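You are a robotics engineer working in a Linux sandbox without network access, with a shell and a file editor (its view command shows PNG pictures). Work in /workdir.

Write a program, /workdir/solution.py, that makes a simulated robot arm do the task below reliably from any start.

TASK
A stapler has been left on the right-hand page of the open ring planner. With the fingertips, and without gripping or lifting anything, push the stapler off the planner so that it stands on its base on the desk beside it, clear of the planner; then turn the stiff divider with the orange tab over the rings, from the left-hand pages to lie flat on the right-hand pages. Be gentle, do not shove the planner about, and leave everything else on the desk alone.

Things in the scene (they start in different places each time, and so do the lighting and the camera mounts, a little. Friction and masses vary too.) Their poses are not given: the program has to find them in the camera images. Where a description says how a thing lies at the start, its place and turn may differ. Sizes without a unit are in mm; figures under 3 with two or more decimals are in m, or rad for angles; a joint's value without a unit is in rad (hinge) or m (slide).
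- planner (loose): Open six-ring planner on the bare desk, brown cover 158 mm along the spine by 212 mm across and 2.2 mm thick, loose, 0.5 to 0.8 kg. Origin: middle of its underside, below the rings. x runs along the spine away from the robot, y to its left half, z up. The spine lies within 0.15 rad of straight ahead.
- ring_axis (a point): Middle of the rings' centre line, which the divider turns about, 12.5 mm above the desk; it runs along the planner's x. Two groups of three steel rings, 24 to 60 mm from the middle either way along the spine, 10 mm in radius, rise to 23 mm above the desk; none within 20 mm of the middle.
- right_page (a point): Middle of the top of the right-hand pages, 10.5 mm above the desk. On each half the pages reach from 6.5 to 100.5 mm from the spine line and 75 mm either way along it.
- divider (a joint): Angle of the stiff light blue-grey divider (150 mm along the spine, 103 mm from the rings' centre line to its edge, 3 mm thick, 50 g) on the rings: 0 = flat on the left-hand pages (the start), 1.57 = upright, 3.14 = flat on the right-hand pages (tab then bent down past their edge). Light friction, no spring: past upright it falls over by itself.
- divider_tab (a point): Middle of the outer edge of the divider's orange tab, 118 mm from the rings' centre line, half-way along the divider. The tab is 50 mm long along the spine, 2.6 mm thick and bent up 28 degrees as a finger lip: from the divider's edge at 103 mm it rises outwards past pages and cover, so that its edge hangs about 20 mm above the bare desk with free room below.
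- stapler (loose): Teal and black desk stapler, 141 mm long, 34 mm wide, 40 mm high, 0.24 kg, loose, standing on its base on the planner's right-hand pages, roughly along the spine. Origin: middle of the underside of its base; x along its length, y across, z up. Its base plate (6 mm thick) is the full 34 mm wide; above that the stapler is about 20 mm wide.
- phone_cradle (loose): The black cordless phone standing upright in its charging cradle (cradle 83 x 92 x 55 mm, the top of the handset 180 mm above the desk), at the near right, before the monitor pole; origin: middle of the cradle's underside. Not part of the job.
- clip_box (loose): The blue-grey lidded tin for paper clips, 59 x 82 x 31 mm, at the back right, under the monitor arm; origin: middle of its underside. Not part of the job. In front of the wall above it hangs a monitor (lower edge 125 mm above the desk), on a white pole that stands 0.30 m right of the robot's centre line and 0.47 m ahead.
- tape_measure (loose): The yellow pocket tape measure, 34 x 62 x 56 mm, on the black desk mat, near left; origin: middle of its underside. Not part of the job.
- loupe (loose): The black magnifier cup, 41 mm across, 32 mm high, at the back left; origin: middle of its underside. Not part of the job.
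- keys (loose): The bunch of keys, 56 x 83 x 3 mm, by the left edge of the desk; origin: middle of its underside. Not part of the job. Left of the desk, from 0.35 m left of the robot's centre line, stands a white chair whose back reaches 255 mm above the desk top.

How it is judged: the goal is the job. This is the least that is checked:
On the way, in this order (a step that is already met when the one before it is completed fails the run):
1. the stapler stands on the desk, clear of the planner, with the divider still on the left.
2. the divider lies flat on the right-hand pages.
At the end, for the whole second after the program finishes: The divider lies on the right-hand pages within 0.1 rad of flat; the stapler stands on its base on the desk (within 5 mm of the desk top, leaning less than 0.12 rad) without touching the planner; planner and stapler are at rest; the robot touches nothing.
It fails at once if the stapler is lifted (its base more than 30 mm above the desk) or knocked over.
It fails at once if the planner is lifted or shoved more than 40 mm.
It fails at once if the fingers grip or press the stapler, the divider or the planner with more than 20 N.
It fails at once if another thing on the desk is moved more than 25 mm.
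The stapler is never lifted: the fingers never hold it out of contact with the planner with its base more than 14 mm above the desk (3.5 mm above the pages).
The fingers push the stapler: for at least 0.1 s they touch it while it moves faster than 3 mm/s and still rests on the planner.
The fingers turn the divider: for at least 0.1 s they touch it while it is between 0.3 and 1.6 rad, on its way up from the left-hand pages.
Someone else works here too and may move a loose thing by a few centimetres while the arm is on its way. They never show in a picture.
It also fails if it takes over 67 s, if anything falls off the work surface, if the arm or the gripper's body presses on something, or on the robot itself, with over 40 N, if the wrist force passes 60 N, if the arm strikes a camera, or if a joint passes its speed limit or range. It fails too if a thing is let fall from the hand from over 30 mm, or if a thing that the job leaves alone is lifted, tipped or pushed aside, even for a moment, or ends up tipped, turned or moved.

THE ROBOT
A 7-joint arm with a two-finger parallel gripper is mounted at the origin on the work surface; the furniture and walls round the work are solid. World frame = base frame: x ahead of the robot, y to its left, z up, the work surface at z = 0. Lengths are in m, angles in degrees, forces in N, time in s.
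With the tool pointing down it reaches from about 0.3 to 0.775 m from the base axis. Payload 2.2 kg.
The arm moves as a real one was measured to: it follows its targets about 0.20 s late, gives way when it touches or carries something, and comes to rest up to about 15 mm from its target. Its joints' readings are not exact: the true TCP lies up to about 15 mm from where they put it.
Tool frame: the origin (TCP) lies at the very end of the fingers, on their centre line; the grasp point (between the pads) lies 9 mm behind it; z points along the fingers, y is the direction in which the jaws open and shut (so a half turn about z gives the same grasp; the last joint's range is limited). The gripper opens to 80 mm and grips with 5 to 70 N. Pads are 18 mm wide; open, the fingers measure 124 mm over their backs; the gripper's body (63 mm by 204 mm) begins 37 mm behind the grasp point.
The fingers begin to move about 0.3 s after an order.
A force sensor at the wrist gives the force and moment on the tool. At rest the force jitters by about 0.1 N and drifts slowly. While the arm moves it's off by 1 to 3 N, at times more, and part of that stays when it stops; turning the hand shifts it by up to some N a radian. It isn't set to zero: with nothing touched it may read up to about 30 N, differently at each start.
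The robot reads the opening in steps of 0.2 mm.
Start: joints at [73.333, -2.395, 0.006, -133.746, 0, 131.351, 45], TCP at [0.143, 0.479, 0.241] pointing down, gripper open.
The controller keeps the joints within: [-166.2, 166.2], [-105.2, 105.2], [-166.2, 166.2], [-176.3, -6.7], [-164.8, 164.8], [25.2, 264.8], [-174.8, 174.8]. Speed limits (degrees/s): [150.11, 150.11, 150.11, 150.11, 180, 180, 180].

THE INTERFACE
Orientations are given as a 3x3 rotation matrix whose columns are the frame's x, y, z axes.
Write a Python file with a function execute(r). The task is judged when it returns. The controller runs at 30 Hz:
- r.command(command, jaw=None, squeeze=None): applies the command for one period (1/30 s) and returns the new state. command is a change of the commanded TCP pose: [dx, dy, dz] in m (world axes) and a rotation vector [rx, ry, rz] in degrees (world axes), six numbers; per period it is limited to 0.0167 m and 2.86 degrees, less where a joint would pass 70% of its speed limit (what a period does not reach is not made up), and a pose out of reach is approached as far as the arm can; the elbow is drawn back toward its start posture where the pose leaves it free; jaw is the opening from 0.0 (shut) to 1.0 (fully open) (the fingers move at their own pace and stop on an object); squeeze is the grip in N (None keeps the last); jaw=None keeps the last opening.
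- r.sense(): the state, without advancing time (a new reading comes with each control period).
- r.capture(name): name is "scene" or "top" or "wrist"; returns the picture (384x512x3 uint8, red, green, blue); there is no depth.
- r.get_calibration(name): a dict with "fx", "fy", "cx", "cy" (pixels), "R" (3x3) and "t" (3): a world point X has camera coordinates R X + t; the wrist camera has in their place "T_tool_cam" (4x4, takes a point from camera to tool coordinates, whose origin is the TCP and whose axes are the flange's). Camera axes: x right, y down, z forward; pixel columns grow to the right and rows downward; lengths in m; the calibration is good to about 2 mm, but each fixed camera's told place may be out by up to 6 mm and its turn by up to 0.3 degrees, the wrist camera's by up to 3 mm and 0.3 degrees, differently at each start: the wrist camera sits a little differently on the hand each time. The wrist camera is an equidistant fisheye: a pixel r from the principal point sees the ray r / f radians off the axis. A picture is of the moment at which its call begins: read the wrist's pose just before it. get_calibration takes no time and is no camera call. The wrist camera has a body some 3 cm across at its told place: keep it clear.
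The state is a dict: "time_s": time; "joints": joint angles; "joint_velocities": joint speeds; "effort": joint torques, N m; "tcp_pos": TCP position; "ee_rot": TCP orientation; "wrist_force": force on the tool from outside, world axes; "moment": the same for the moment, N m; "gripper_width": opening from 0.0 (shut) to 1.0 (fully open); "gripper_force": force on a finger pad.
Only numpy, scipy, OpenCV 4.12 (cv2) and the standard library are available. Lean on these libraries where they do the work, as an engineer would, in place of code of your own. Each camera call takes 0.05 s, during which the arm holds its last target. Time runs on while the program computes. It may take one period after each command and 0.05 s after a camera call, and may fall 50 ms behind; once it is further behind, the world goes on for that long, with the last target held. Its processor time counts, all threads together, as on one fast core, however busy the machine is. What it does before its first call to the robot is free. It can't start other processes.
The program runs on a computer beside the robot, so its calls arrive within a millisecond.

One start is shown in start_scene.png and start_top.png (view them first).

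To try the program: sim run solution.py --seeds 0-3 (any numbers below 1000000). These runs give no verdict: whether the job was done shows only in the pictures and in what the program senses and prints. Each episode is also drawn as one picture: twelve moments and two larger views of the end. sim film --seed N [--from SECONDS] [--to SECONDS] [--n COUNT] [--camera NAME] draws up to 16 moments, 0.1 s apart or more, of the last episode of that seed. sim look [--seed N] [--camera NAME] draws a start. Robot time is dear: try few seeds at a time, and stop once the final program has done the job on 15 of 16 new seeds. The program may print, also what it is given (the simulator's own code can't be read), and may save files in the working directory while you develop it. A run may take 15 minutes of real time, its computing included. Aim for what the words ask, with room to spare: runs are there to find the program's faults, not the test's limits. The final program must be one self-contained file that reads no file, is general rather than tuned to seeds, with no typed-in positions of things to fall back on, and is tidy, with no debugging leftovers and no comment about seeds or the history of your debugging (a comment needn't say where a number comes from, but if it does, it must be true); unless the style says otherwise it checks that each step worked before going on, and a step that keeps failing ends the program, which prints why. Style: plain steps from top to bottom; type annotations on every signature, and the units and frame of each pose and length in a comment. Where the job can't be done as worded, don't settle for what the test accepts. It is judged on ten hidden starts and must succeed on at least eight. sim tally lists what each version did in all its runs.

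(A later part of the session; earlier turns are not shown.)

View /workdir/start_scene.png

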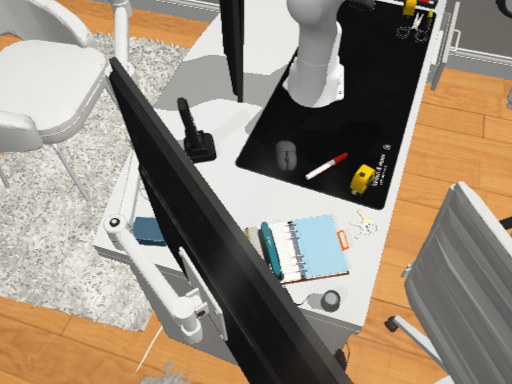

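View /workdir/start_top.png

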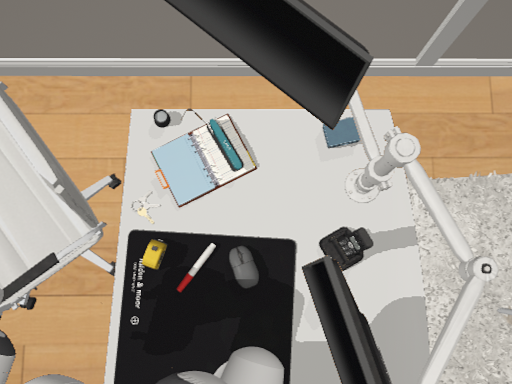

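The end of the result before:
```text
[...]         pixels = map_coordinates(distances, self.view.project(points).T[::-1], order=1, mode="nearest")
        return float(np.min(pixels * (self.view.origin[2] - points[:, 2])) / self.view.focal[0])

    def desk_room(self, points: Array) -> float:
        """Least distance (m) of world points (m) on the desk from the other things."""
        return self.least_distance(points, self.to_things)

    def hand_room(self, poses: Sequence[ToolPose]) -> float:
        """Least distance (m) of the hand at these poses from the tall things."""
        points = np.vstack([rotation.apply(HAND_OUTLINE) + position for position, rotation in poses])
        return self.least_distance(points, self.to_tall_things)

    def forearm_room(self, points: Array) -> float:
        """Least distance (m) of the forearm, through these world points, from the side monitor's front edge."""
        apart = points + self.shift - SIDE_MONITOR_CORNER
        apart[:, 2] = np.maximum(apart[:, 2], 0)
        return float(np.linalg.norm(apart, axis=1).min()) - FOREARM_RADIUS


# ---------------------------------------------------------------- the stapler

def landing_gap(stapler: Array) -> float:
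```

```bash
cd /workdir && cat -n solution.py | sed -n 1,360p
```

```bash
cd /workdir && cat -n solution.py | sed -n 360,720p
```

```text
     1	"""Push the stapler off the ring planner, then turn the divider over the rings.
     2	
     3	Lengths are in m, angles in rad, forces in N and times in s, unless a name or comment says otherwise.
     4	Frames:
     5	  world    the robot's base frame as the joint readings give it: x ahead, y left, z up.
     6	  planner  origin under the middle of the rings, x along the spine, y to the left half, z up.
     7	  stapler  origin under the middle of its base, x along its length away from the robot, z up.
     8	  tool     origin at the end of the fingers (TCP), z along them, y the way the jaws open.
     9	A "pose" is (x, y, z, yaw) of a level frame in its parent frame.
    10	
    11	The jaws stay wide open throughout. The stapler is pushed with both fingertips, jaws along the spine. The
    12	tab is hooked with the left fingertip, jaws across the spine, which keeps the wrist away from the chair.
    13	"""
    14	import itertools
    15	from collections import deque
    16	from dataclasses import dataclass
    17	from typing import Any, Iterable, Sequence
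    18	
    19	import cv2
    20	import numpy as np
    21	from scipy.ndimage import (binary_dilation, binary_erosion, binary_fill_holes, binary_opening,
    22	                           distance_transform_edt, gaussian_filter1d, label, map_coordinates)
    23	from scipy.optimize import least_squares
    24	from scipy.spatial.transform import Rotation, Slerp
    25	
    26	Array = np.ndarray
    27	ToolPose = tuple[Array, Rotation]  # TCP position (m) and tool orientation, world frame
    28	
    29	# The planner (m, planner frame).
    30	COVER_HALF = np.array([0.079, 0.106])  # half size in x and y
    31	PAGE_EDGE_Y, PAGE_TOP_Z = 0.1005, 0.0105
    32	RING_AXIS_Z = 0.0125
    33	DIVIDER_HALF_X, DIVIDER_MIDDLE_Y, DIVIDER_EDGE_Y, DIVIDER_TOP_Z = 0.075, 0.0545, 0.103, 0.014
    34	TAB_HALF_X, TAB_EDGE_Y, TAB_UNDER_Z, TAB_TOP_Z = 0.025, 0.1186, 0.0193, 0.0215
    35	
    36	# The stapler (m, stapler frame).
    37	BASE_HALF = np.array([0.0705, 0.017])  # half size of the base plate in x and y
    38	SIDE_Y = 0.016  # where the fingertips' leading edge is, by the readings, while they push its left side
    39	SIDE_SLANT = np.radians(3.8)  # of the side as two fingers meet it: the hinge, at the far end, is the wider part
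    40	TEAL_Z = 0.030  # middle of the teal top
    41	
    42	# Fixed furniture (m, world frame).
    43	POLE_XY, POLE_FOOT_RADIUS = np.array([0.47, -0.30]), 0.042
    44	MONITOR_EDGE_Z = 0.125
    45	SIDE_MONITOR_CORNER = np.array([0.272, -0.130, 0.46])  # top of the front edge of the monitor right of the robot
    46	
    47	# The arm: modified Denavit-Hartenberg a (m), d (m) and alpha (rad) of each joint.
    48	LINKS = [(0, 0.333, 0), (0, 0, -np.pi / 2), (0, 0.316, np.pi / 2), (0.0825, 0, np.pi / 2),
    49	         (-0.0825, 0.384, -np.pi / 2), (0, 0, np.pi / 2), (0.088, 0, np.pi / 2)]
    50	TOOL_LENGTH, FOREARM_RADIUS = 0.2194, 0.075  # m; the radius allows for the elbow's drift
    51	
    52	# The hand (m, tool frame).
    53	TIP_HALF_X, TIP_THICKNESS, JAW_HALF_OPENING = 0.009, 0.014, 0.040
    54	
    55	# The job.
    56	PUSH_LEAN, HOOK_LEAN = np.radians(25), np.radians(15)  # of the tool to the left, so that the fingertips lead
    57	PUSH_TIP_Z = 0.0155  # fingertips when pushing, m above the desk: just over the base plate, so it cannot rear far
    58	HOOK_TIP_Z = 0.0055  # fingertip under the tab, m above the desk
    59	# Gaps to aim for between stapler and planner, each with the room it must leave round the other things (m).
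    60	GAPS_AND_ROOMS = [(0.014, 0.016), (0.010, 0.007), (0.007, 0.0)]
    61	LEAST_GAP = 0.004  # accepted, as the wrist camera measures it, m
    62	AMPLE_ROOM = 0.025  # more room than this round the other things is not sought, m
    63	MOVED = 0.014  # a thing found this far from where it was seen has been moved, m
    64	OVERVIEW_X = 0.48  # where the raised hand has most room, m, world frame
    65	ATTEMPTS = 3
    66	LAST_PUSH_S, LAST_TURN_S = 31.0, 45.0  # an attempt begun later would not leave time to finish, s
    67	
    68	# The controller.
    69	PERIOD = 1 / 30
    70	LAG_PERIODS = 6  # how late the arm follows its targets
    71	GAIN_P, GAIN_I = 0.8, 5.0  # on the pose error; no unit and 1/s
    72	TAB_FORCE, TOUCH_FORCE, BUMP_FORCE = 1.2, 2.2, 12.0  # changes of the wrist force that stop a move, N
    73	
    74	
    75	class StepFailed(Exception):
    76	    """A step did not work; the message says why."""
    77	
    78	
    79	# ---------------------------------------------------------------- geometry
    80	
    81	def place(pose: Array, points: Any) -> Array:
    82	    """Points (m) of the frame at `pose`, in the parent frame."""
    83	    return Rotation.from_euler("z", pose[3]).apply(np.array(points, float)) + pose[:3]
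    84	
    85	
    86	def compose(outer: Array, inner: Any) -> Array:
    87	    """Pose `inner`, given in the frame at pose `outer`, in the parent frame of `outer`."""
    88	    return np.append(place(outer, inner[:3]), outer[3] + inner[3])
    89	
    90	
    91	def relative(outer: Array, pose: Array) -> Array:
    92	    """`pose` in the frame at pose `outer`; both are given in the same frame."""
    93	    return np.append(Rotation.from_euler("z", -outer[3]).apply(pose[:3] - outer[:3]), pose[3] - outer[3])
    94	
    95	
    96	def difference(a: ToolPose, b: ToolPose) -> Array:
    97	    """The shift (m) and rotation vector (rad) from `b` to `a`, world axes."""
    98	    return np.append(a[0] - b[0], (a[1] * b[1].inv()).as_rotvec())
    99	
   100	
   101	def jaws_along(frame: Array, x: float, y: float, z: float, lean: float) -> ToolPose:
   102	    """Tool pose with the jaws along the x of `frame` (a world pose), leaning towards its +y.
   103	
   104	    In that frame (m): x is the middle of the jaws, y the fingertips' leading (right) edge, z their lowest point.
   105	    """
   106	    tcp = place(frame, [x, y + TIP_HALF_X * np.cos(lean), z + TIP_HALF_X * np.sin(lean)])
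   107	    return tcp, Rotation.from_euler("xyz", [np.pi, lean, frame[3] + np.pi / 2])
   108	
   109	
   110	def jaws_across(frame: Array, x: float, y: float, z: float, lean: float = HOOK_LEAN) -> ToolPose:
   111	    """Tool pose with the jaws along the y of `frame` (a world pose), leaning towards its +y.
   112	
   113	    In that frame (m): x and y are the inner edge of the left fingertip, z is that fingertip's lowest point.
   114	    """
   115	    tcp = place(frame, [x, y - JAW_HALF_OPENING * np.cos(lean), z + (JAW_HALF_OPENING + TIP_THICKNESS) * np.sin(lean)])
   116	    return tcp, Rotation.from_euler("xz", [np.pi - lean, frame[3]])
   117	
   118	
   119	def box_points(x: Sequence[float], y: Sequence[float], z: Sequence[float]) -> Array:
   120	    """All combinations of the given coordinates (m), as points."""
   121	    return np.array(list(itertools.product(x, y, z)))
   122	
   123	
   124	# Outlines for checking room (m): the stapler in its frame; hand, wrist camera and wrist in the tool frame.
   125	STAPLER_OUTLINE = box_points(np.linspace(-1, 1, 15) * BASE_HALF[0], [-BASE_HALF[1], BASE_HALF[1]], [0.0])
   126	HAND_OUTLINE = np.vstack([
   127	    box_points([-0.025, 0.025], np.linspace(-0.103, 0.103, 13), [-0.046, -0.11]),
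   128	    box_points([0.057, 0.087], [-0.039, -0.009], [-0.092]),
   129	    box_points([-0.045, 0.045], [-0.03, 0.03], [-0.14, -0.22]),
   130	])
   131	
   132	
   133	# ---------------------------------------------------------------- the arm
   134	
   135	class Arm:
   136	    """Follows tool paths with feedback on the measured pose, which takes out the joints' friction."""
   137	
   138	    def __init__(self, robot: Any) -> None:
   139	        self.robot = robot
   140	        self.state = robot.sense()
   141	        self.targets = deque([self.pose()], maxlen=LAG_PERIODS)
   142	        self.forces = deque([self.state["wrist_force"]], maxlen=4)  # N, world axes
   143	        self.error = np.zeros(6)  # m and rad, world axes
   144	
   145	    def pose(self) -> ToolPose:
   146	        return np.array(self.state["tcp_pos"]), Rotation.from_matrix(self.state["ee_rot"])
   147	
   148	    def force(self) -> Array:
   149	        return np.mean(self.forces, axis=0)
   150	
   151	    def forearm(self, pose: ToolPose) -> Array:
   152	        """World points (m) along the forearm and wrist, were the arm to go from where it is to `pose`."""
   153	        joints = np.radians(self.state["joints"])
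   154	        for share in (0.2, 0.3, 0.4, 0.6, 1.0, 1.0):
   155	            frames, frame = [], np.eye(4)
   156	            for (a, d, alpha), angle in zip(LINKS, joints):
   157	                c, s, ca, sa = np.cos(angle), np.sin(angle), np.cos(alpha), np.sin(alpha)
   158	                frame = frame @ [[c, -s, 0, a], [s * ca, c * ca, -sa, -d * sa],
   159	                                 [s * sa, c * sa, ca, d * ca], [0, 0, 0, 1]]
   160	                frames.append(frame)
   161	            axes, origins = np.array(frames)[:, :3, 2], np.array(frames)[:, :3, 3]
   162	            tcp = origins[6] + TOOL_LENGTH * axes[6]
   163	            tool = Rotation.from_matrix(frame[:3, :3]) * Rotation.from_rotvec([0, 0, -np.pi / 4])
   164	            jacobian = np.hstack([np.cross(axes, tcp - origins), axes]).T
   165	            joints = joints + share * np.linalg.pinv(jacobian) @ difference(pose, (tcp, tool))
   166	        # Near the wrist the forearm bows out to one side. Along the sixth joint's axis, then back from the wrist:
   167	        offsets = np.array([[0.01, 0], [-0.075, 0], [-0.075, 0.06], [-0.06, 0.12], [0, 0.2], [0, 0.24], [0, 0.28]])
   168	        return origins[4] + offsets @ [axes[5], -axes[4]]
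   169	
   170	    def step(self, target: ToolPose) -> None:
   171	        """Spend one period on the way to `target`."""
   172	        error = difference(self.targets[0], self.pose())
   173	        change = difference(target, self.targets[-1]) + GAIN_P * (error - self.error) + GAIN_I * PERIOD * error
   174	        self.error = error
   175	        self.targets.append(target)
   176	        self.state = self.robot.command(np.append(change[:3], np.degrees(change[3:])), jaw=1.0)
   177	        self.forces.append(self.state["wrist_force"])
   178	
   179	    def hold(self, seconds: float) -> None:
   180	        for _ in range(round(seconds / PERIOD)):
   181	            self.step(self.targets[-1])
   182	
   183	    def follow(self, path: Sequence[ToolPose], speed: float, force_limit: float) -> bool:
   184	        """Go through `path` at a mean `speed` (m/s). False if the force changed by `force_limit` and stopped it."""
   185	        positions = np.array([self.targets[-1][0]] + [pose[0] for pose in path])
   186	        rotations = Rotation.concatenate([self.targets[-1][1]] + [pose[1] for pose in path])
   187	        turns = (rotations[1:] * rotations[:-1].inv()).magnitude()
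   188	        legs = np.maximum(np.linalg.norm(np.diff(positions, axis=0), axis=1) / speed, turns / 0.7)  # s
   189	        knots = np.append(0, np.cumsum(legs + 1e-6))
   190	        turn = Slerp(knots, rotations)
   191	        count = int(max(knots[-1], 0.4) / PERIOD)
   192	        rest = self.force()
   193	        for u in np.arange(1, count + 1) / count:
   194	            along = knots[-1] * min(u * u * (3 - 2 * u), 1.0)
   195	            self.step((np.array([np.interp(along, knots, axis) for axis in positions.T]), turn(along)))
   196	            if np.linalg.norm(self.force() - rest) > force_limit:
   197	                self.targets.extend([self.pose()] * LAG_PERIODS)
   198	                return False
   199	        return True
   200	
   201	    def move(self, path: Sequence[ToolPose], speed: float, settle: float = 0.0) -> None:
   202	        """Go through `path` at a mean `speed` (m/s), then wait `settle` s."""
   203	        if not self.follow(path, speed, BUMP_FORCE):
   204	            raise StepFailed("the hand met an unexpected resistance")
   205	        self.hold(settle)
   206	
   207	    def rise(self, z: float) -> None:
   208	        """Draw the fingers back along their own axis until the TCP is at height `z` (m, world)."""
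   209	        position, rotation = self.targets[-1]
   210	        axis = rotation.apply([0, 0, 1])
   211	        if position[2] < z:
   212	            self.follow([(position + axis * (z - position[2]) / axis[2], rotation)], 0.08, np.inf)
   213	
   214	    def touch(self, expected: ToolPose) -> float:
   215	        """Feel for a surface that should stop the tool at `expected`. How much higher (m) it was met."""
   216	        position, rotation = expected
   217	        reach = np.array([0, 0, 0.011])
   218	        self.move([(position + reach, rotation)], 0.06, settle=0.4)
   219	        self.follow([(position - reach, rotation)], 0.006, TOUCH_FORCE)
   220	        higher = self.pose()[0][2] - position[2]
   221	        if abs(higher) > 0.008:
   222	            raise StepFailed("the fingers did not meet the planner's top where it was seen")
   223	        return higher
   224	
   225	
   226	# ---------------------------------------------------------------- seeing
   227	
   228	class View:
   229	    """One white-balanced picture (the desk is about 1, 1, 1) and where it was taken from."""
   230	
   231	    def __init__(self, robot: Any, name: str) -> None:
   232	        state, calibration = robot.sense(), robot.get_calibration(name)
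   233	        image = robot.capture(name).astype(np.float32)
   234	        self.focal = np.array([calibration["fx"], calibration["fy"]])  # pixels
   235	        self.centre = np.array([calibration["cx"], calibration["cy"]])  # pixels
   236	        self.on_wrist = name == "wrist"
   237	        if self.on_wrist:
   238	            self.mount = np.array(calibration["T_tool_cam"])
   239	            self.axes = state["ee_rot"] @ self.mount[:3, :3]  # columns: the camera's axes, world frame
   240	            self.origin = state["ee_rot"] @ self.mount[:3, 3] + state["tcp_pos"]  # m, world frame
   241	        else:
   242	            self.axes = np.array(calibration["R"]).T
   243	            self.origin = -self.axes @ calibration["t"]
   244	        colours = image[60:280:3, 100:412:3].reshape(-1, 3)
   245	        pale = colours[colours[:, 2] < 1.12 * colours[:, 0]]  # not the divider
   246	        pale = pale[pale.min(axis=1) >= np.percentile(pale.min(axis=1), 60)]
   247	        self.image = image / np.median(pale, axis=0)
   248	
   249	    def project(self, points: Array) -> Array:
   250	        """Pixels (column, row) of world points (m)."""
   251	        local = (points - self.origin) @ self.axes
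   252	        side = np.linalg.norm(local[..., :2], axis=-1, keepdims=True) + 1e-12
   253	        spread = np.arctan2(side, local[..., 2:]) if self.on_wrist else side / local[..., 2:]
   254	        return self.centre + self.focal * local[..., :2] / side * spread
   255	
   256	    def rays(self, pixels: Array) -> Array:
   257	        """Unit rays of pixels (column, row), camera frame."""
   258	        flat = (pixels - self.centre) / self.focal
   259	        spread = np.linalg.norm(flat, axis=-1, keepdims=True) + 1e-12
   260	        angle = spread if self.on_wrist else np.arctan(spread)
   261	        return np.concatenate([flat / spread * np.sin(angle), np.cos(angle)], axis=-1)
   262	
   263	    def lift(self, pixels: Array, z: float) -> Array:
   264	        """World points (m) at height `z` (m) that the pixels show."""
   265	        rays = self.rays(pixels) @ self.axes.T
   266	        return self.origin + rays * (z - self.origin[2]) / np.minimum(rays[..., 2:], -1e-3)
   267	
   268	    def shows_scene(self, pixels: Array) -> Array:
   269	        """Which pixels of a wrist picture lie inside it and clear of the hand and the open fingers."""
   270	        rays = self.rays(pixels) @ self.mount[:3, :3].T
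   271	        x, y, _ = (self.mount[:3, 3] - rays * self.mount[2, 3] / rays[:, 2:]).T  # m, tool frame at z = 0
   272	        inside = np.all((pixels > 4) & (pixels < np.array(self.image.shape[1::-1]) - 5), axis=1)
   273	        return inside & ((x > 0.018) | ((np.abs(y) < 0.032) & (x > -0.03)))
   274	
   275	
   276	@dataclass
   277	class Edge:
   278	    """A straight edge (m, in its thing's frame) across which a colour measure falls along `outward`."""
   279	    start: Sequence[float]
   280	    end: Sequence[float]
   281	    outward: Sequence[float]
   282	
   283	
   284	def find_patch(view: View, masks: Iterable[Array], z: float, size: Sequence[float], name: str) -> Array:
   285	    """World pose, x along its length, of the patch that best measures `size` (m) at height `z` (m).
   286	
   287	    The masks are tried in turn, up to the first that holds a good match.
   288	    """
   289	    best, least_misfit = None, 0.035
   290	    for mask in masks:
   291	        mask = cv2.morphologyEx(mask.astype(np.uint8), cv2.MORPH_OPEN, np.ones((3, 3)))
   292	        mask = cv2.morphologyEx(mask, cv2.MORPH_CLOSE, np.ones((5, 5)))
   293	        for contour in cv2.findContours(mask, cv2.RETR_EXTERNAL, cv2.CHAIN_APPROX_NONE)[0]:
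   294	            if len(contour) < 50:
   295	                continue
   296	            outline = view.lift(contour[:, 0].astype(float), z)[:, :2].astype(np.float32)
   297	            centre, sides, degrees = cv2.minAreaRect(outline)
   298	            yaw = np.radians(degrees if sides[0] > sides[1] else degrees + 90)
   299	            thickness = cv2.contourArea(outline) / max(sides)
   300	            misfit = np.linalg.norm([max(sides) - size[0], min(sides) - size[1], (min(sides) - thickness) / 2])
   301	            if misfit < least_misfit:
   302	                best, least_misfit = np.array([*centre, z, (yaw + np.pi / 2) % np.pi - np.pi / 2]), misfit
   303	        if least_misfit < 0.009:
   304	            break
   305	    if best is None:
   306	        raise StepFailed(f"the {name} is not to be seen")
   307	    return best
   308	
   309	
   310	def fit_edges(view: View, measure: Array, edges: Sequence[Edge], guess: Array, slack: Sequence[float],
   311	              least_step: float, name: str) -> Array:
   312	    """World pose near `guess` that lays `edges` on steps of at least `least_step` in the picture `measure`.
   313	
   314	    `slack` says how far each of x, y, z (m) and yaw (rad) of the guess may be out, in the thing's own frame.
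   315	    """
   316	    counts = [int(np.linalg.norm(np.subtract(edge.end, edge.start)) / 0.003) for edge in edges]
   317	    points = np.vstack([np.linspace(edge.start, edge.end, n) for edge, n in zip(edges, counts)])
   318	    along = np.repeat([np.subtract(edge.end, edge.start) for edge in edges], counts, axis=0)
   319	    outward = np.repeat([edge.outward for edge in edges], counts, axis=0)
   320	    change = np.zeros(4)
   321	    for reach in (0.010, 0.005, 0.003):  # m searched either side of each edge
   322	        pose = compose(guess, change)
   323	        pixels = view.project(place(pose, points))
   324	        normal = (view.project(place(pose, points + 0.01 * along)) - pixels) @ [[0, 1], [-1, 0]]
   325	        normal /= np.linalg.norm(normal, axis=1, keepdims=True)
   326	        normal *= np.sum((view.project(place(pose, points + reach * outward)) - pixels) * normal, axis=1)[:, None]
   327	        offsets = np.linspace(-1, 1, 61)
   328	        samples = pixels[:, None] + offsets[None, :, None] * normal[:, None]
   329	        profiles = map_coordinates(measure, [samples[..., 1], samples[..., 0]], order=1, mode="nearest")
   330	        length = np.linalg.norm(normal, axis=1)  # pixels
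   331	        falls = -gaussian_filter1d(profiles, 24 / np.median(length), axis=1, order=1, mode="nearest")
   332	        found = samples[np.arange(len(points)), falls.argmax(axis=1)]
   333	        good = (3 * falls.max(axis=1) * 30 / length > least_step) & view.shows_scene(found)
   334	        normal /= length[:, None]
   335	
   336	        def misses(trial: Array) -> Array:
   337	            seen = view.project(place(compose(guess, trial), points[good])) - found[good]
   338	            return np.append(np.sum(seen * normal[good], axis=1), trial / slack)  # pixels, then the priors
   339	
   340	        if good.sum() < 20:
   341	            raise StepFailed(f"too little of the {name} is to be seen")
   342	        fit = least_squares(misses, change, loss="soft_l1", f_scale=0.5, x_scale=slack)
   343	        change = fit.x
   344	    if np.sum(np.abs(fit.fun[:-4]) < 1.5) < 0.4 * len(points):
   345	        raise StepFailed(f"the picture does not match the {name}")
   346	    return compose(guess, change)
   347	
   348	
   349	def blueness(view: View) -> Array:
   350	    return view.image[..., 2] - view.image[..., 0]
   351	
   352	
   353	def find_teal(view: View, base_z: float) -> Array:
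   354	    """Rough world pose of the stapler from its teal top, if its base is at height `base_z` (m, world)."""
   355	    red, green, blue = np.moveaxis(view.image, 2, 0)
   356	    teal = (green - red) - 1.5 * np.abs(blue - green)
   357	    masks = (teal > level for level in (0.05, 0.03, 0.08))
   358	    return find_patch(view, masks, base_z + TEAL_Z, (0.138, 0.026), "stapler") - [0, 0, TEAL_Z, 0]
   359	
   360
```

```text
   360	
   361	def find_stapler(view: View, base_z: float) -> Array:
   362	    """World pose of the stapler in a wrist picture from its left, if its base is at height `base_z` (m, world)."""
   363	    edge = Edge((-0.058, BASE_HALF[1], 0), (0.058, BASE_HALF[1], 0), (0, 1, 0))
   364	    darkness = -np.log(view.image.mean(axis=2) + 0.15)
   365	    return fit_edges(view, darkness, [edge], find_teal(view, base_z), (1e-5, 0.01, 1e-5, 0.1), 0.2, "stapler")
   366	
   367	
   368	def find_divider(view: View, desk_z: float) -> Array:
   369	    """Rough world pose of the middle of the divider, lying flat on a desk at height `desk_z` (m, world)."""
   370	    red, green, blue = np.moveaxis(cv2.blur(view.image, (3, 3)), 2, 0)
   371	    cyan = (green + blue - 2 * red) / (green + blue + 2 * red + 0.2)
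   372	    masks = (cyan > level for level in np.arange(0.10, 0.01, -0.01))
   373	    return find_patch(view, masks, desk_z + DIVIDER_TOP_Z, (0.150, 0.097), "divider")
   374	
   375	
   376	def find_planner(view: View, desk_z: float) -> Array:
   377	    """World pose of the planner from the divider on its left half; `desk_z` is the desk's rough height (m, world)."""
   378	    guess = compose(find_divider(view, desk_z), [0, -DIVIDER_MIDDLE_Y, -DIVIDER_TOP_Z, 0])
   379	    x, y, z = DIVIDER_HALF_X, DIVIDER_EDGE_Y, DIVIDER_TOP_Z
   380	    tab_z = (TAB_UNDER_Z + TAB_TOP_Z) / 2
   381	    edges = [Edge((-0.02, TAB_EDGE_Y, tab_z), (0.02, TAB_EDGE_Y, tab_z), (0, -1, 0))]
   382	    for side in (-1, 1):
   383	        edges.append(Edge((side * x, 0.018, z), (side * x, y - 0.004, z), (side, 0, 0)))
   384	        edges.append(Edge((side * 0.031, y, z), (side * (x - 0.004), y, z), (0, 1, 0)))
   385	    return fit_edges(view, blueness(view), edges, guess, (0.02, 0.02, 0.02, 0.2), 0.04, "planner")
   386	
   387	
   388	class Clutter:
   389	    """Where the other things stand, from a top picture without the arm in it."""
   390	
   391	    def __init__(self, view: View) -> None:
   392	        self.view = view
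   393	        self.stapler = find_teal(view, PAGE_TOP_Z)  # pose as the top camera has it
   394	        self.shift = np.zeros(3)  # m, from the world frame to the top camera's idea of it
   395	        rows, columns = np.indices(view.image.shape[:2])
   396	        ground = view.lift(np.dstack([columns, rows]).astype(float), 0.0)  # m, world frame
   397	        brightness = view.image.mean(axis=2)
   398	        coloured = (np.ptp(view.image, axis=2) > 0.2) | ((brightness < 0.8) & (blueness(view) > 0.06))
   399	        dark = (brightness < 0.6) & ~coloured
   400	
   401	        # Thin lines, the stapler and the planner's top are not in the way. The white pole hardly shows.
   402	        own = place(self.stapler, [[-0.09, -0.03, 0], [0.09, -0.03, 0], [0.09, 0.18, 0], [-0.09, 0.18, 0]])
   403	        own = cv2.fillConvexPoly(np.zeros(dark.shape, np.uint8), view.project(own).round().astype(np.int32), 1) > 0
   404	        things = binary_opening((dark | coloured) & ~own, np.ones((4, 4)))
   405	        things |= np.linalg.norm(ground[..., :2] - POLE_XY, axis=2) < POLE_FOOT_RADIUS
   406	        self.to_things = self.signed_distance(things)
   407	
   408	        # The hand passes over the mat and small things. It must avoid the other big dark things and the tape measure.
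   409	        labels, _ = label(binary_erosion(binary_fill_holes(dark & things), np.ones((13, 13))))
   410	        mat = np.argwhere(labels == np.bincount(labels[(labels > 0) & (ground[..., 0] < self.stapler[0])]).argmax())
   411	        mat = cv2.fillConvexPoly(np.zeros(dark.shape, np.uint8), cv2.convexHull(mat[:, ::-1].astype(np.int32)), 1)
   412	        labels, _ = label(binary_opening(dark & things & ~binary_dilation(mat, np.ones((19, 19))), np.ones((5, 5))))
   413	        big = (labels > 0) & (np.bincount(labels.ravel())[labels] > 500)
   414	        yellow = things & (view.image[..., 1] - view.image[..., 2] > 0.35)
   415	        self.to_tall_things = self.signed_distance(big | binary_opening(yellow & (mat > 0), np.ones((3, 3))))
   416	
   417	    @staticmethod
   418	    def signed_distance(mask: Array) -> Array:
   419	        return distance_transform_edt(~mask) - distance_transform_edt(mask)  # pixels
   420	
   421	    def align(self, view: View, planner: Array, stapler: Array) -> None:
   422	        """Tie the map to the world frame with a wrist picture that shows planner and stapler at these world poses.
   423	
   424	        The two pictures' plans of the desk are matched. The stapler settles it unless it has been moved meanwhile.
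   425	        """
   426	        cell, half, reach = 0.002, 75, 18  # m, then cells
   427	
   428	        def plan(source: View, cells: int, z: float) -> tuple[Array, Array]:
   429	            xy = planner[:2] - [0.13, 0] + cell * (np.indices((2 * cells + 1,) * 2).transpose(1, 2, 0) - cells)
   430	            pixels = source.project(np.dstack([xy, np.full(xy.shape[:2], z)])).astype(np.float32)
   431	            return cv2.remap(source.image.mean(axis=2), pixels, None, cv2.INTER_LINEAR), pixels
   432	
   433	        from_top, _ = plan(self.view, half + reach, 0.0)
   434	        from_wrist, pixels = plan(view, half, planner[2])
   435	        seen = view.shows_scene(pixels.reshape(-1, 2)).reshape(from_wrist.shape).astype(np.float32)
   436	        match = cv2.matchTemplate(from_top.clip(0.4, 0.6), from_wrist.clip(0.15, 0.3), cv2.TM_CCOEFF_NORMED, mask=seen)
   437	        shifts = cell * (np.indices(match.shape).reshape(2, -1).T - reach)
   438	        by_stapler = np.linalg.norm(shifts - (self.stapler[:2] - stapler[:2]), axis=1) < cell
   439	        self.shift[:2] = shifts[np.argmax(np.nan_to_num(match.ravel()) + 0.05 * by_stapler)]
   440	
   441	    def least_distance(self, points: Array, distances: Array) -> float:
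   442	        """Least distance (m) of world points (m) on a map of `distances` (pixels of the top picture)."""
   443	        points = np.minimum(points + self.shift, [np.inf, np.inf, MONITOR_EDGE_Z])  # things rise straight from there
   444	        pixels = map_coordinates(distances, self.view.project(points).T[::-1], order=1, mode="nearest")
   445	        return float(np.min(pixels * (self.view.origin[2] - points[:, 2])) / self.view.focal[0])
   446	
   447	    def desk_room(self, points: Array) -> float:
   448	        """Least distance (m) of world points (m) on the desk from the other things."""
   449	        return self.least_distance(points, self.to_things)
   450	
   451	    def hand_room(self, poses: Sequence[ToolPose]) -> float:
   452	        """Least distance (m) of the hand at these poses from the tall things."""
   453	        points = np.vstack([rotation.apply(HAND_OUTLINE) + position for position, rotation in poses])
   454	        return self.least_distance(points, self.to_tall_things)
   455	
   456	    def forearm_room(self, points: Array) -> float:
   457	        """Least distance (m) of the forearm, through these world points, from the side monitor's front edge."""
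   458	        apart = points + self.shift - SIDE_MONITOR_CORNER
   459	        apart[:, 2] = np.maximum(apart[:, 2], 0)
   460	        return float(np.linalg.norm(apart, axis=1).min()) - FOREARM_RADIUS
   461	
   462	
   463	# ---------------------------------------------------------------- the stapler
   464	
   465	def landing_gap(stapler: Array) -> float:
   466	    """Gap (m) from the stapler (pose in the planner frame) to the cover, and to the tab once that is turned over."""
   467	    inner_edge = place(stapler, STAPLER_OUTLINE[STAPLER_OUTLINE[:, 1] > 0])
   468	    planner_edge = np.where(np.abs(inner_edge[:, 0]) < TAB_HALF_X + 0.01, TAB_EDGE_Y + 0.001, COVER_HALF[1])
   469	    return float(np.min(-inner_edge[:, 1] - planner_edge))
   470	
   471	
   472	def overview(planner: Array, y: float, z: float) -> ToolPose:
   473	    """Tool pose at `y`, `z` (m, planner frame) above the planner (world pose), keeping between the two monitors."""
   474	    return jaws_along(planner, np.clip(OVERVIEW_X - planner[0], -0.05, 0.02), y, z, 0.0)
   475	
   476	
   477	def look_from(arm: Arm, pose: ToolPose) -> View:
   478	    """Go to `pose` and take a wrist picture."""
   479	    arm.move([pose], 0.15, settle=0.5)
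   480	    return View(arm.robot, "wrist")
   481	
   482	
   483	def locate(view: View, desk_z: float) -> tuple[Array, Array]:
   484	    """World poses of planner and stapler in an overview picture; `desk_z` is the desk's rough height (m, world)."""
   485	    planner = find_planner(view, desk_z)
   486	    stapler = find_stapler(view, planner[2])
   487	    if relative(planner, stapler)[1] > -PAGE_EDGE_Y:
   488	        stapler = find_stapler(view, planner[2] + PAGE_TOP_Z)
   489	    return planner, stapler
   490	
   491	
   492	def pushing_hand(planner: Array, stapler: Array, grip_x: float, back: float = 0.0, z: float = PUSH_TIP_Z) -> ToolPose:
   493	    """Tool pose with both fingers `back` m short of the left side of the stapler (pose in the planner frame).
   494	
   495	    `grip_x` is the middle of the jaws (m, stapler frame), `z` the fingertips' height (m, planner frame).
   496	    """
   497	    side = compose(planner, [stapler[0], stapler[1], 0, stapler[3] + SIDE_SLANT])
   498	    return jaws_along(side, grip_x, SIDE_Y + back, z, PUSH_LEAN)
   499	
   500	
   501	def stapler_route(start: Array, skew: float, drift: float, end_yaw: float, gap: float) -> list[Array]:
   502	    """Stapler poses (planner frame) from `start` to a place `gap` m clear of the planner.
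   503	
   504	    Pushed off parallel to the pages' edge it would roll over, so it crosses turned by `skew`: one end then
   505	    comes down first and props it. It travels `drift` off its own sideways direction and ends at `end_yaw`.
   506	    """
   507	    route = [start]
   508	
   509	    def extend(y: float, yaw: float) -> Array:
   510	        x0, y0, _, yaw0 = route[-1]
   511	        return np.array([x0 + (y0 - y) * np.tan((yaw0 + yaw) / 2 + drift), y, 0, yaw])
   512	
   513	    for y in (-PAGE_EDGE_Y + 0.006, -PAGE_EDGE_Y - 0.018):
   514	        if y < start[1] - 0.005:
   515	            route.append(extend(y, skew))
   516	    end_y = -TAB_EDGE_Y - BASE_HALF[1]
   517	    for _ in range(2):
   518	        end_y -= gap - landing_gap(extend(end_y, end_yaw))
   519	    return route + [extend(end_y, end_yaw)]
   520	
   521	
   522	def plan_push(arm: Arm, planner: Array, start: Array, clutter: Clutter) -> tuple[list[Array], float]:
   523	    """The route from `start` (planner frame) and the jaws' place along the stapler (m) that leave most room."""
   524	    skews, drifts, end_yaws = np.radians([-24, -17, 17, 24]), np.radians([-14, 0, 14]), np.radians([-10, -5, 0, 5, 10])
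   525	    for gap, least_room in GAPS_AND_ROOMS:
   526	        options = []
   527	        for skew, drift, end_yaw in itertools.product(skews, drifts, end_yaws):
   528	            route = stapler_route(start, skew, drift, end_yaw, gap)
   529	            turns = np.abs(np.diff([pose[3] for pose in route]))
   530	            if turns[-1] > np.radians(20):
   531	                continue
   532	            swept = np.vstack([place(compose(planner, pose), STAPLER_OUTLINE) for pose in route[1:]])
   533	            forearms = np.vstack([arm.forearm(pushing_hand(planner, pose, 0.0)) for pose in route[-2:]])
   534	            route_room = min(clutter.desk_room(swept), clutter.forearm_room(forearms))
   535	            for grip_x in (-0.010, 0.0, 0.010):
   536	                room = min(route_room, clutter.hand_room([pushing_hand(planner, pose, grip_x) for pose in route]))
   537	                effort = turns.sum() + abs(drift) + 2 * abs(end_yaw) + 10 * abs(grip_x)
   538	                if room >= least_room:
   539	                    options.append((min(room, AMPLE_ROOM) - 0.004 * effort, route, grip_x))
   540	        if options:
   541	            return max(options, key=lambda option: option[0])[1:]
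   542	    raise StepFailed("there is no room for the stapler beside the planner")
   543	
   544	
   545	def push_stapler(arm: Arm, planner: Array, stapler: Array, clutter: Clutter, further: float) -> None:
   546	    """Push the stapler off the planner (world poses) with the two open fingers, `further` m beyond the plan."""
   547	    start = relative(planner, stapler)
   548	    route, grip_x = plan_push(arm, planner, start, clutter)
   549	
   550	    # Look again from close by, on the line down which the fingers will come.
   551	    back, up = max(0.004, -start[1] - PAGE_EDGE_Y - 0.005), 0.075  # m; `back` keeps the fingertips over the pages
   552	    view = look_from(arm, pushing_hand(planner, start, grip_x, back + up * np.tan(PUSH_LEAN), PAGE_TOP_Z + up))
   553	    seen = find_stapler(view, stapler[2])
   554	    if np.linalg.norm(seen[:2] - stapler[:2]) > MOVED or abs(seen[3] - stapler[3]) > 0.1:
   555	        raise StepFailed("the stapler has been moved")
   556	
   557	    # A small difference is the arm's own error and holds for the planner too. Its height comes by touch, on the pages.
   558	    higher = arm.touch(pushing_hand(planner + (seen - stapler) * [1, 1, 1, 0], start, grip_x, back, PAGE_TOP_Z))
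   559	    planner = planner + (find_stapler(view, stapler[2] + higher) - stapler) * [1, 1, 1, 0]
   560	    arm.move([pushing_hand(planner, start, grip_x, back)], 0.05, settle=0.5)
   561	
   562	    # The stapler comes off the edge leaning. Ease off so that it settles on its base, then push the last bit.
   563	    *crossing, goal = route
   564	    if len(crossing) > 1:
   565	        arm.move([pushing_hand(planner, pose, grip_x) for pose in crossing]
   566	                 + [pushing_hand(planner, goal, grip_x, 0.002)], 0.016, settle=0.3)
   567	        arm.move([pushing_hand(planner, goal, grip_x, 0.015)], 0.015, settle=0.3)
   568	    arm.move([pushing_hand(planner, goal, grip_x, -further)], 0.012, settle=0.4)
   569	    arm.move([pushing_hand(planner, goal, grip_x, 0.015, PUSH_TIP_Z + 0.003)], 0.03, settle=0.2)
   570	
   571	
   572	# ---------------------------------------------------------------- the divider
   573	
   574	def turning_path(planner: Array, x: float, start_y: float) -> list[ToolPose]:
   575	    """Tool poses that swing the left fingertip round the rings from under the tab at `x`, `start_y` (m, planner frame).
   576	
   577	    The tab's edge first rides on the finger's pad. As the divider rises the fingertip works in to the tab's middle.
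   578	    """
   579	    degrees = np.arange(2, 111, 4)  # up from the left-hand pages
   580	    radii = np.interp(degrees, [2, 14, 30, 50], [start_y - 0.001, start_y - 0.003, start_y - 0.0055, 0.109])  # m
   581	    leans = np.interp(degrees, [14, 100], [HOOK_LEAN, np.radians(35)])
   582	    return [jaws_across(planner, x, radius * np.cos(angle),
   583	                        RING_AXIS_Z + radius * np.sin(angle) - TIP_THICKNESS * np.sin(lean), lean)
   584	            for radius, angle, lean in zip(radii, np.radians(degrees), leans)]
   585	
   586	
   587	def plan_turn(planner: Array, clutter: Clutter) -> float:
   588	    """The place along the tab (m, planner frame) that leaves finger and hand most room."""
   589	    options = []
   590	    for x in (0.0, -0.007, 0.007, -0.014, 0.014):
   591	        room = clutter.hand_room([jaws_across(planner, x, 0.128, 0.0)] + turning_path(planner, x, TAB_EDGE_Y))
   592	        fingertip = place(planner, box_points([x - TIP_HALF_X, x + TIP_HALF_X], [0.128, 0.142], [0.0]))
   593	        if room >= 0:
   594	            options.append((min(room, AMPLE_ROOM) + min(clutter.desk_room(fingertip), AMPLE_ROOM / 2), x))
   595	    if not options:
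   596	        raise StepFailed("there is no room for the hand beside the tab")
   597	    return max(options, key=lambda option: option[0])[1]
   598	
   599	
   600	def turn_divider(arm: Arm, planner: Array, clutter: Clutter, deeper: float) -> None:
   601	    """Hook the tab with a fingertip and carry the divider past upright; `deeper` (m) is extra reach under the tab."""
   602	    # Look again from just above, then take the divider's height by touch.
   603	    planner = find_planner(look_from(arm, jaws_across(planner, -0.03, 0.085, 0.105)), planner[2])
   604	    x = plan_turn(planner, clutter)
   605	    planner[2] += arm.touch(jaws_across(planner, x, 0.075, DIVIDER_TOP_Z))
   606	
   607	    # Step over the tab and slide down beside it along the finger's slant.
   608	    contact_y = TAB_EDGE_Y - (TAB_UNDER_Z - HOOK_TIP_Z - TIP_THICKNESS * np.sin(HOOK_LEAN)) * np.tan(HOOK_LEAN)
   609	    outside_y = contact_y + 0.012
   610	    arm.move([jaws_across(planner, x, 0.080, 0.036),
   611	              jaws_across(planner, x, outside_y + 0.03 * np.tan(HOOK_LEAN), HOOK_TIP_Z + 0.03)], 0.06, settle=0.3)
   612	    arm.move([jaws_across(planner, x, outside_y, HOOK_TIP_Z + 0.003)], 0.025, settle=0.3)
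   613	
   614	    # Creep in until the pad meets the tab's edge, then swing round the rings.
   615	    arm.move([jaws_across(planner, x, contact_y + 0.007, HOOK_TIP_Z)], 0.008, settle=0.3)
   616	    arm.follow([jaws_across(planner, x, contact_y - 0.004, HOOK_TIP_Z)], 0.006, TAB_FORCE)
   617	    reached_y = relative(planner, np.append(arm.targets[-1][0], 0))[1] + JAW_HALF_OPENING * np.cos(HOOK_LEAN)
   618	    arm.move(turning_path(planner, x, reached_y - deeper), 0.04, settle=0.6)
   619	
   620	
   621	# ---------------------------------------------------------------- the job
   622	
   623	def clear_planner(arm: Arm, planner: Array, clutter: Clutter) -> Array:
   624	    """Push the stapler until a look from above shows it clear of the planner (rough world pose in, exact one out)."""
   625	    trouble, pushes, aligned = "", 0, False
   626	    for attempt in range(ATTEMPTS + 1):
   627	        try:
   628	            view = look_from(arm, overview(planner, -0.02 if attempt else 0.01, 0.245 + 0.01 * attempt))
   629	            planner, stapler = locate(view, planner[2])
   630	            if not aligned:
   631	                clutter.align(view, planner, stapler)
   632	                aligned = True
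   633	            if landing_gap(relative(planner, stapler)) > LEAST_GAP:
   634	                return planner
   635	            trouble = trouble or "the stapler is not clear of the planner"
   636	            if attempt == ATTEMPTS or arm.state["time_s"] > LAST_PUSH_S:
   637	                break
   638	            push_stapler(arm, planner, stapler, clutter, 0.003 * pushes)
   639	            pushes += 1
   640	        except StepFailed as failure:
   641	            trouble = str(failure)
   642	            print(f"Push {attempt + 1} broken off: {trouble}.")
   643	        arm.rise(planner[2] + 0.07)
   644	    raise StepFailed(trouble)
   645	
   646	
   647	def turn_page(arm: Arm, planner: Array, clutter: Clutter) -> float:
   648	    """Turn the divider until a look from above shows it on the right half. The stapler's gap (m) in that look."""
   649	    trouble, on_left = "the divider did not go over", True
   650	    for attempt in range(ATTEMPTS):
   651	        try:
   652	            if on_left and arm.state["time_s"] < LAST_TURN_S:
   653	                turn_divider(arm, planner, clutter, 0.0015 * attempt)
   654	        except StepFailed as failure:
   655	            trouble = str(failure)
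   656	            print(f"Turn {attempt + 1} broken off: {trouble}.")
   657	        arm.rise(planner[2] + 0.07)
   658	        try:
   659	            on_left = False
   660	            view = look_from(arm, jaws_across(planner, -0.02, 0.05, 0.22 + 0.02 * attempt, 0.0))
   661	            divider = find_divider(view, planner[2])
   662	            if relative(planner, divider)[1] < 0:
   663	                planner = compose(divider, [0, DIVIDER_MIDDLE_Y, -DIVIDER_TOP_Z, 0])
   664	                return landing_gap(relative(planner, find_stapler(view, planner[2])))
   665	            planner, on_left = find_planner(view, planner[2]), True
   666	        except StepFailed as failure:
   667	            trouble = str(failure)
   668	            print(f"Check {attempt + 1} broken off: {trouble}.")
   669	    raise StepFailed(trouble)
   670	
   671	
   672	def execute(r: Any) -> None:
   673	    try:
   674	        # Map the desk while the arm is out of the way, then swing in above the height of the chair's back.
   675	        arm = Arm(r)
   676	        clutter = Clutter(View(r, "top"))
   677	        planner = compose(clutter.stapler, [0, DIVIDER_MIDDLE_Y, -PAGE_TOP_Z, 0])  # the stapler is on the right half
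   678	        position, rotation = arm.pose()
   679	        arm.move([(position + [0.06, -0.12, 0.06], rotation), overview(planner, 0.02, 0.245)], 0.2)
   680	
   681	        planner = clear_planner(arm, planner, clutter)
   682	        gap = turn_page(arm, planner, clutter)
   683	        if gap < 0:
   684	            raise StepFailed("the divider is over, but the stapler does not look clear of it")
   685	        print(f"Done: the divider lies on the right, the stapler stands {1000 * gap:.0f} mm clear.")
   686	    except StepFailed as failure:
   687	        print(f"Stopped: {failure}.")
```

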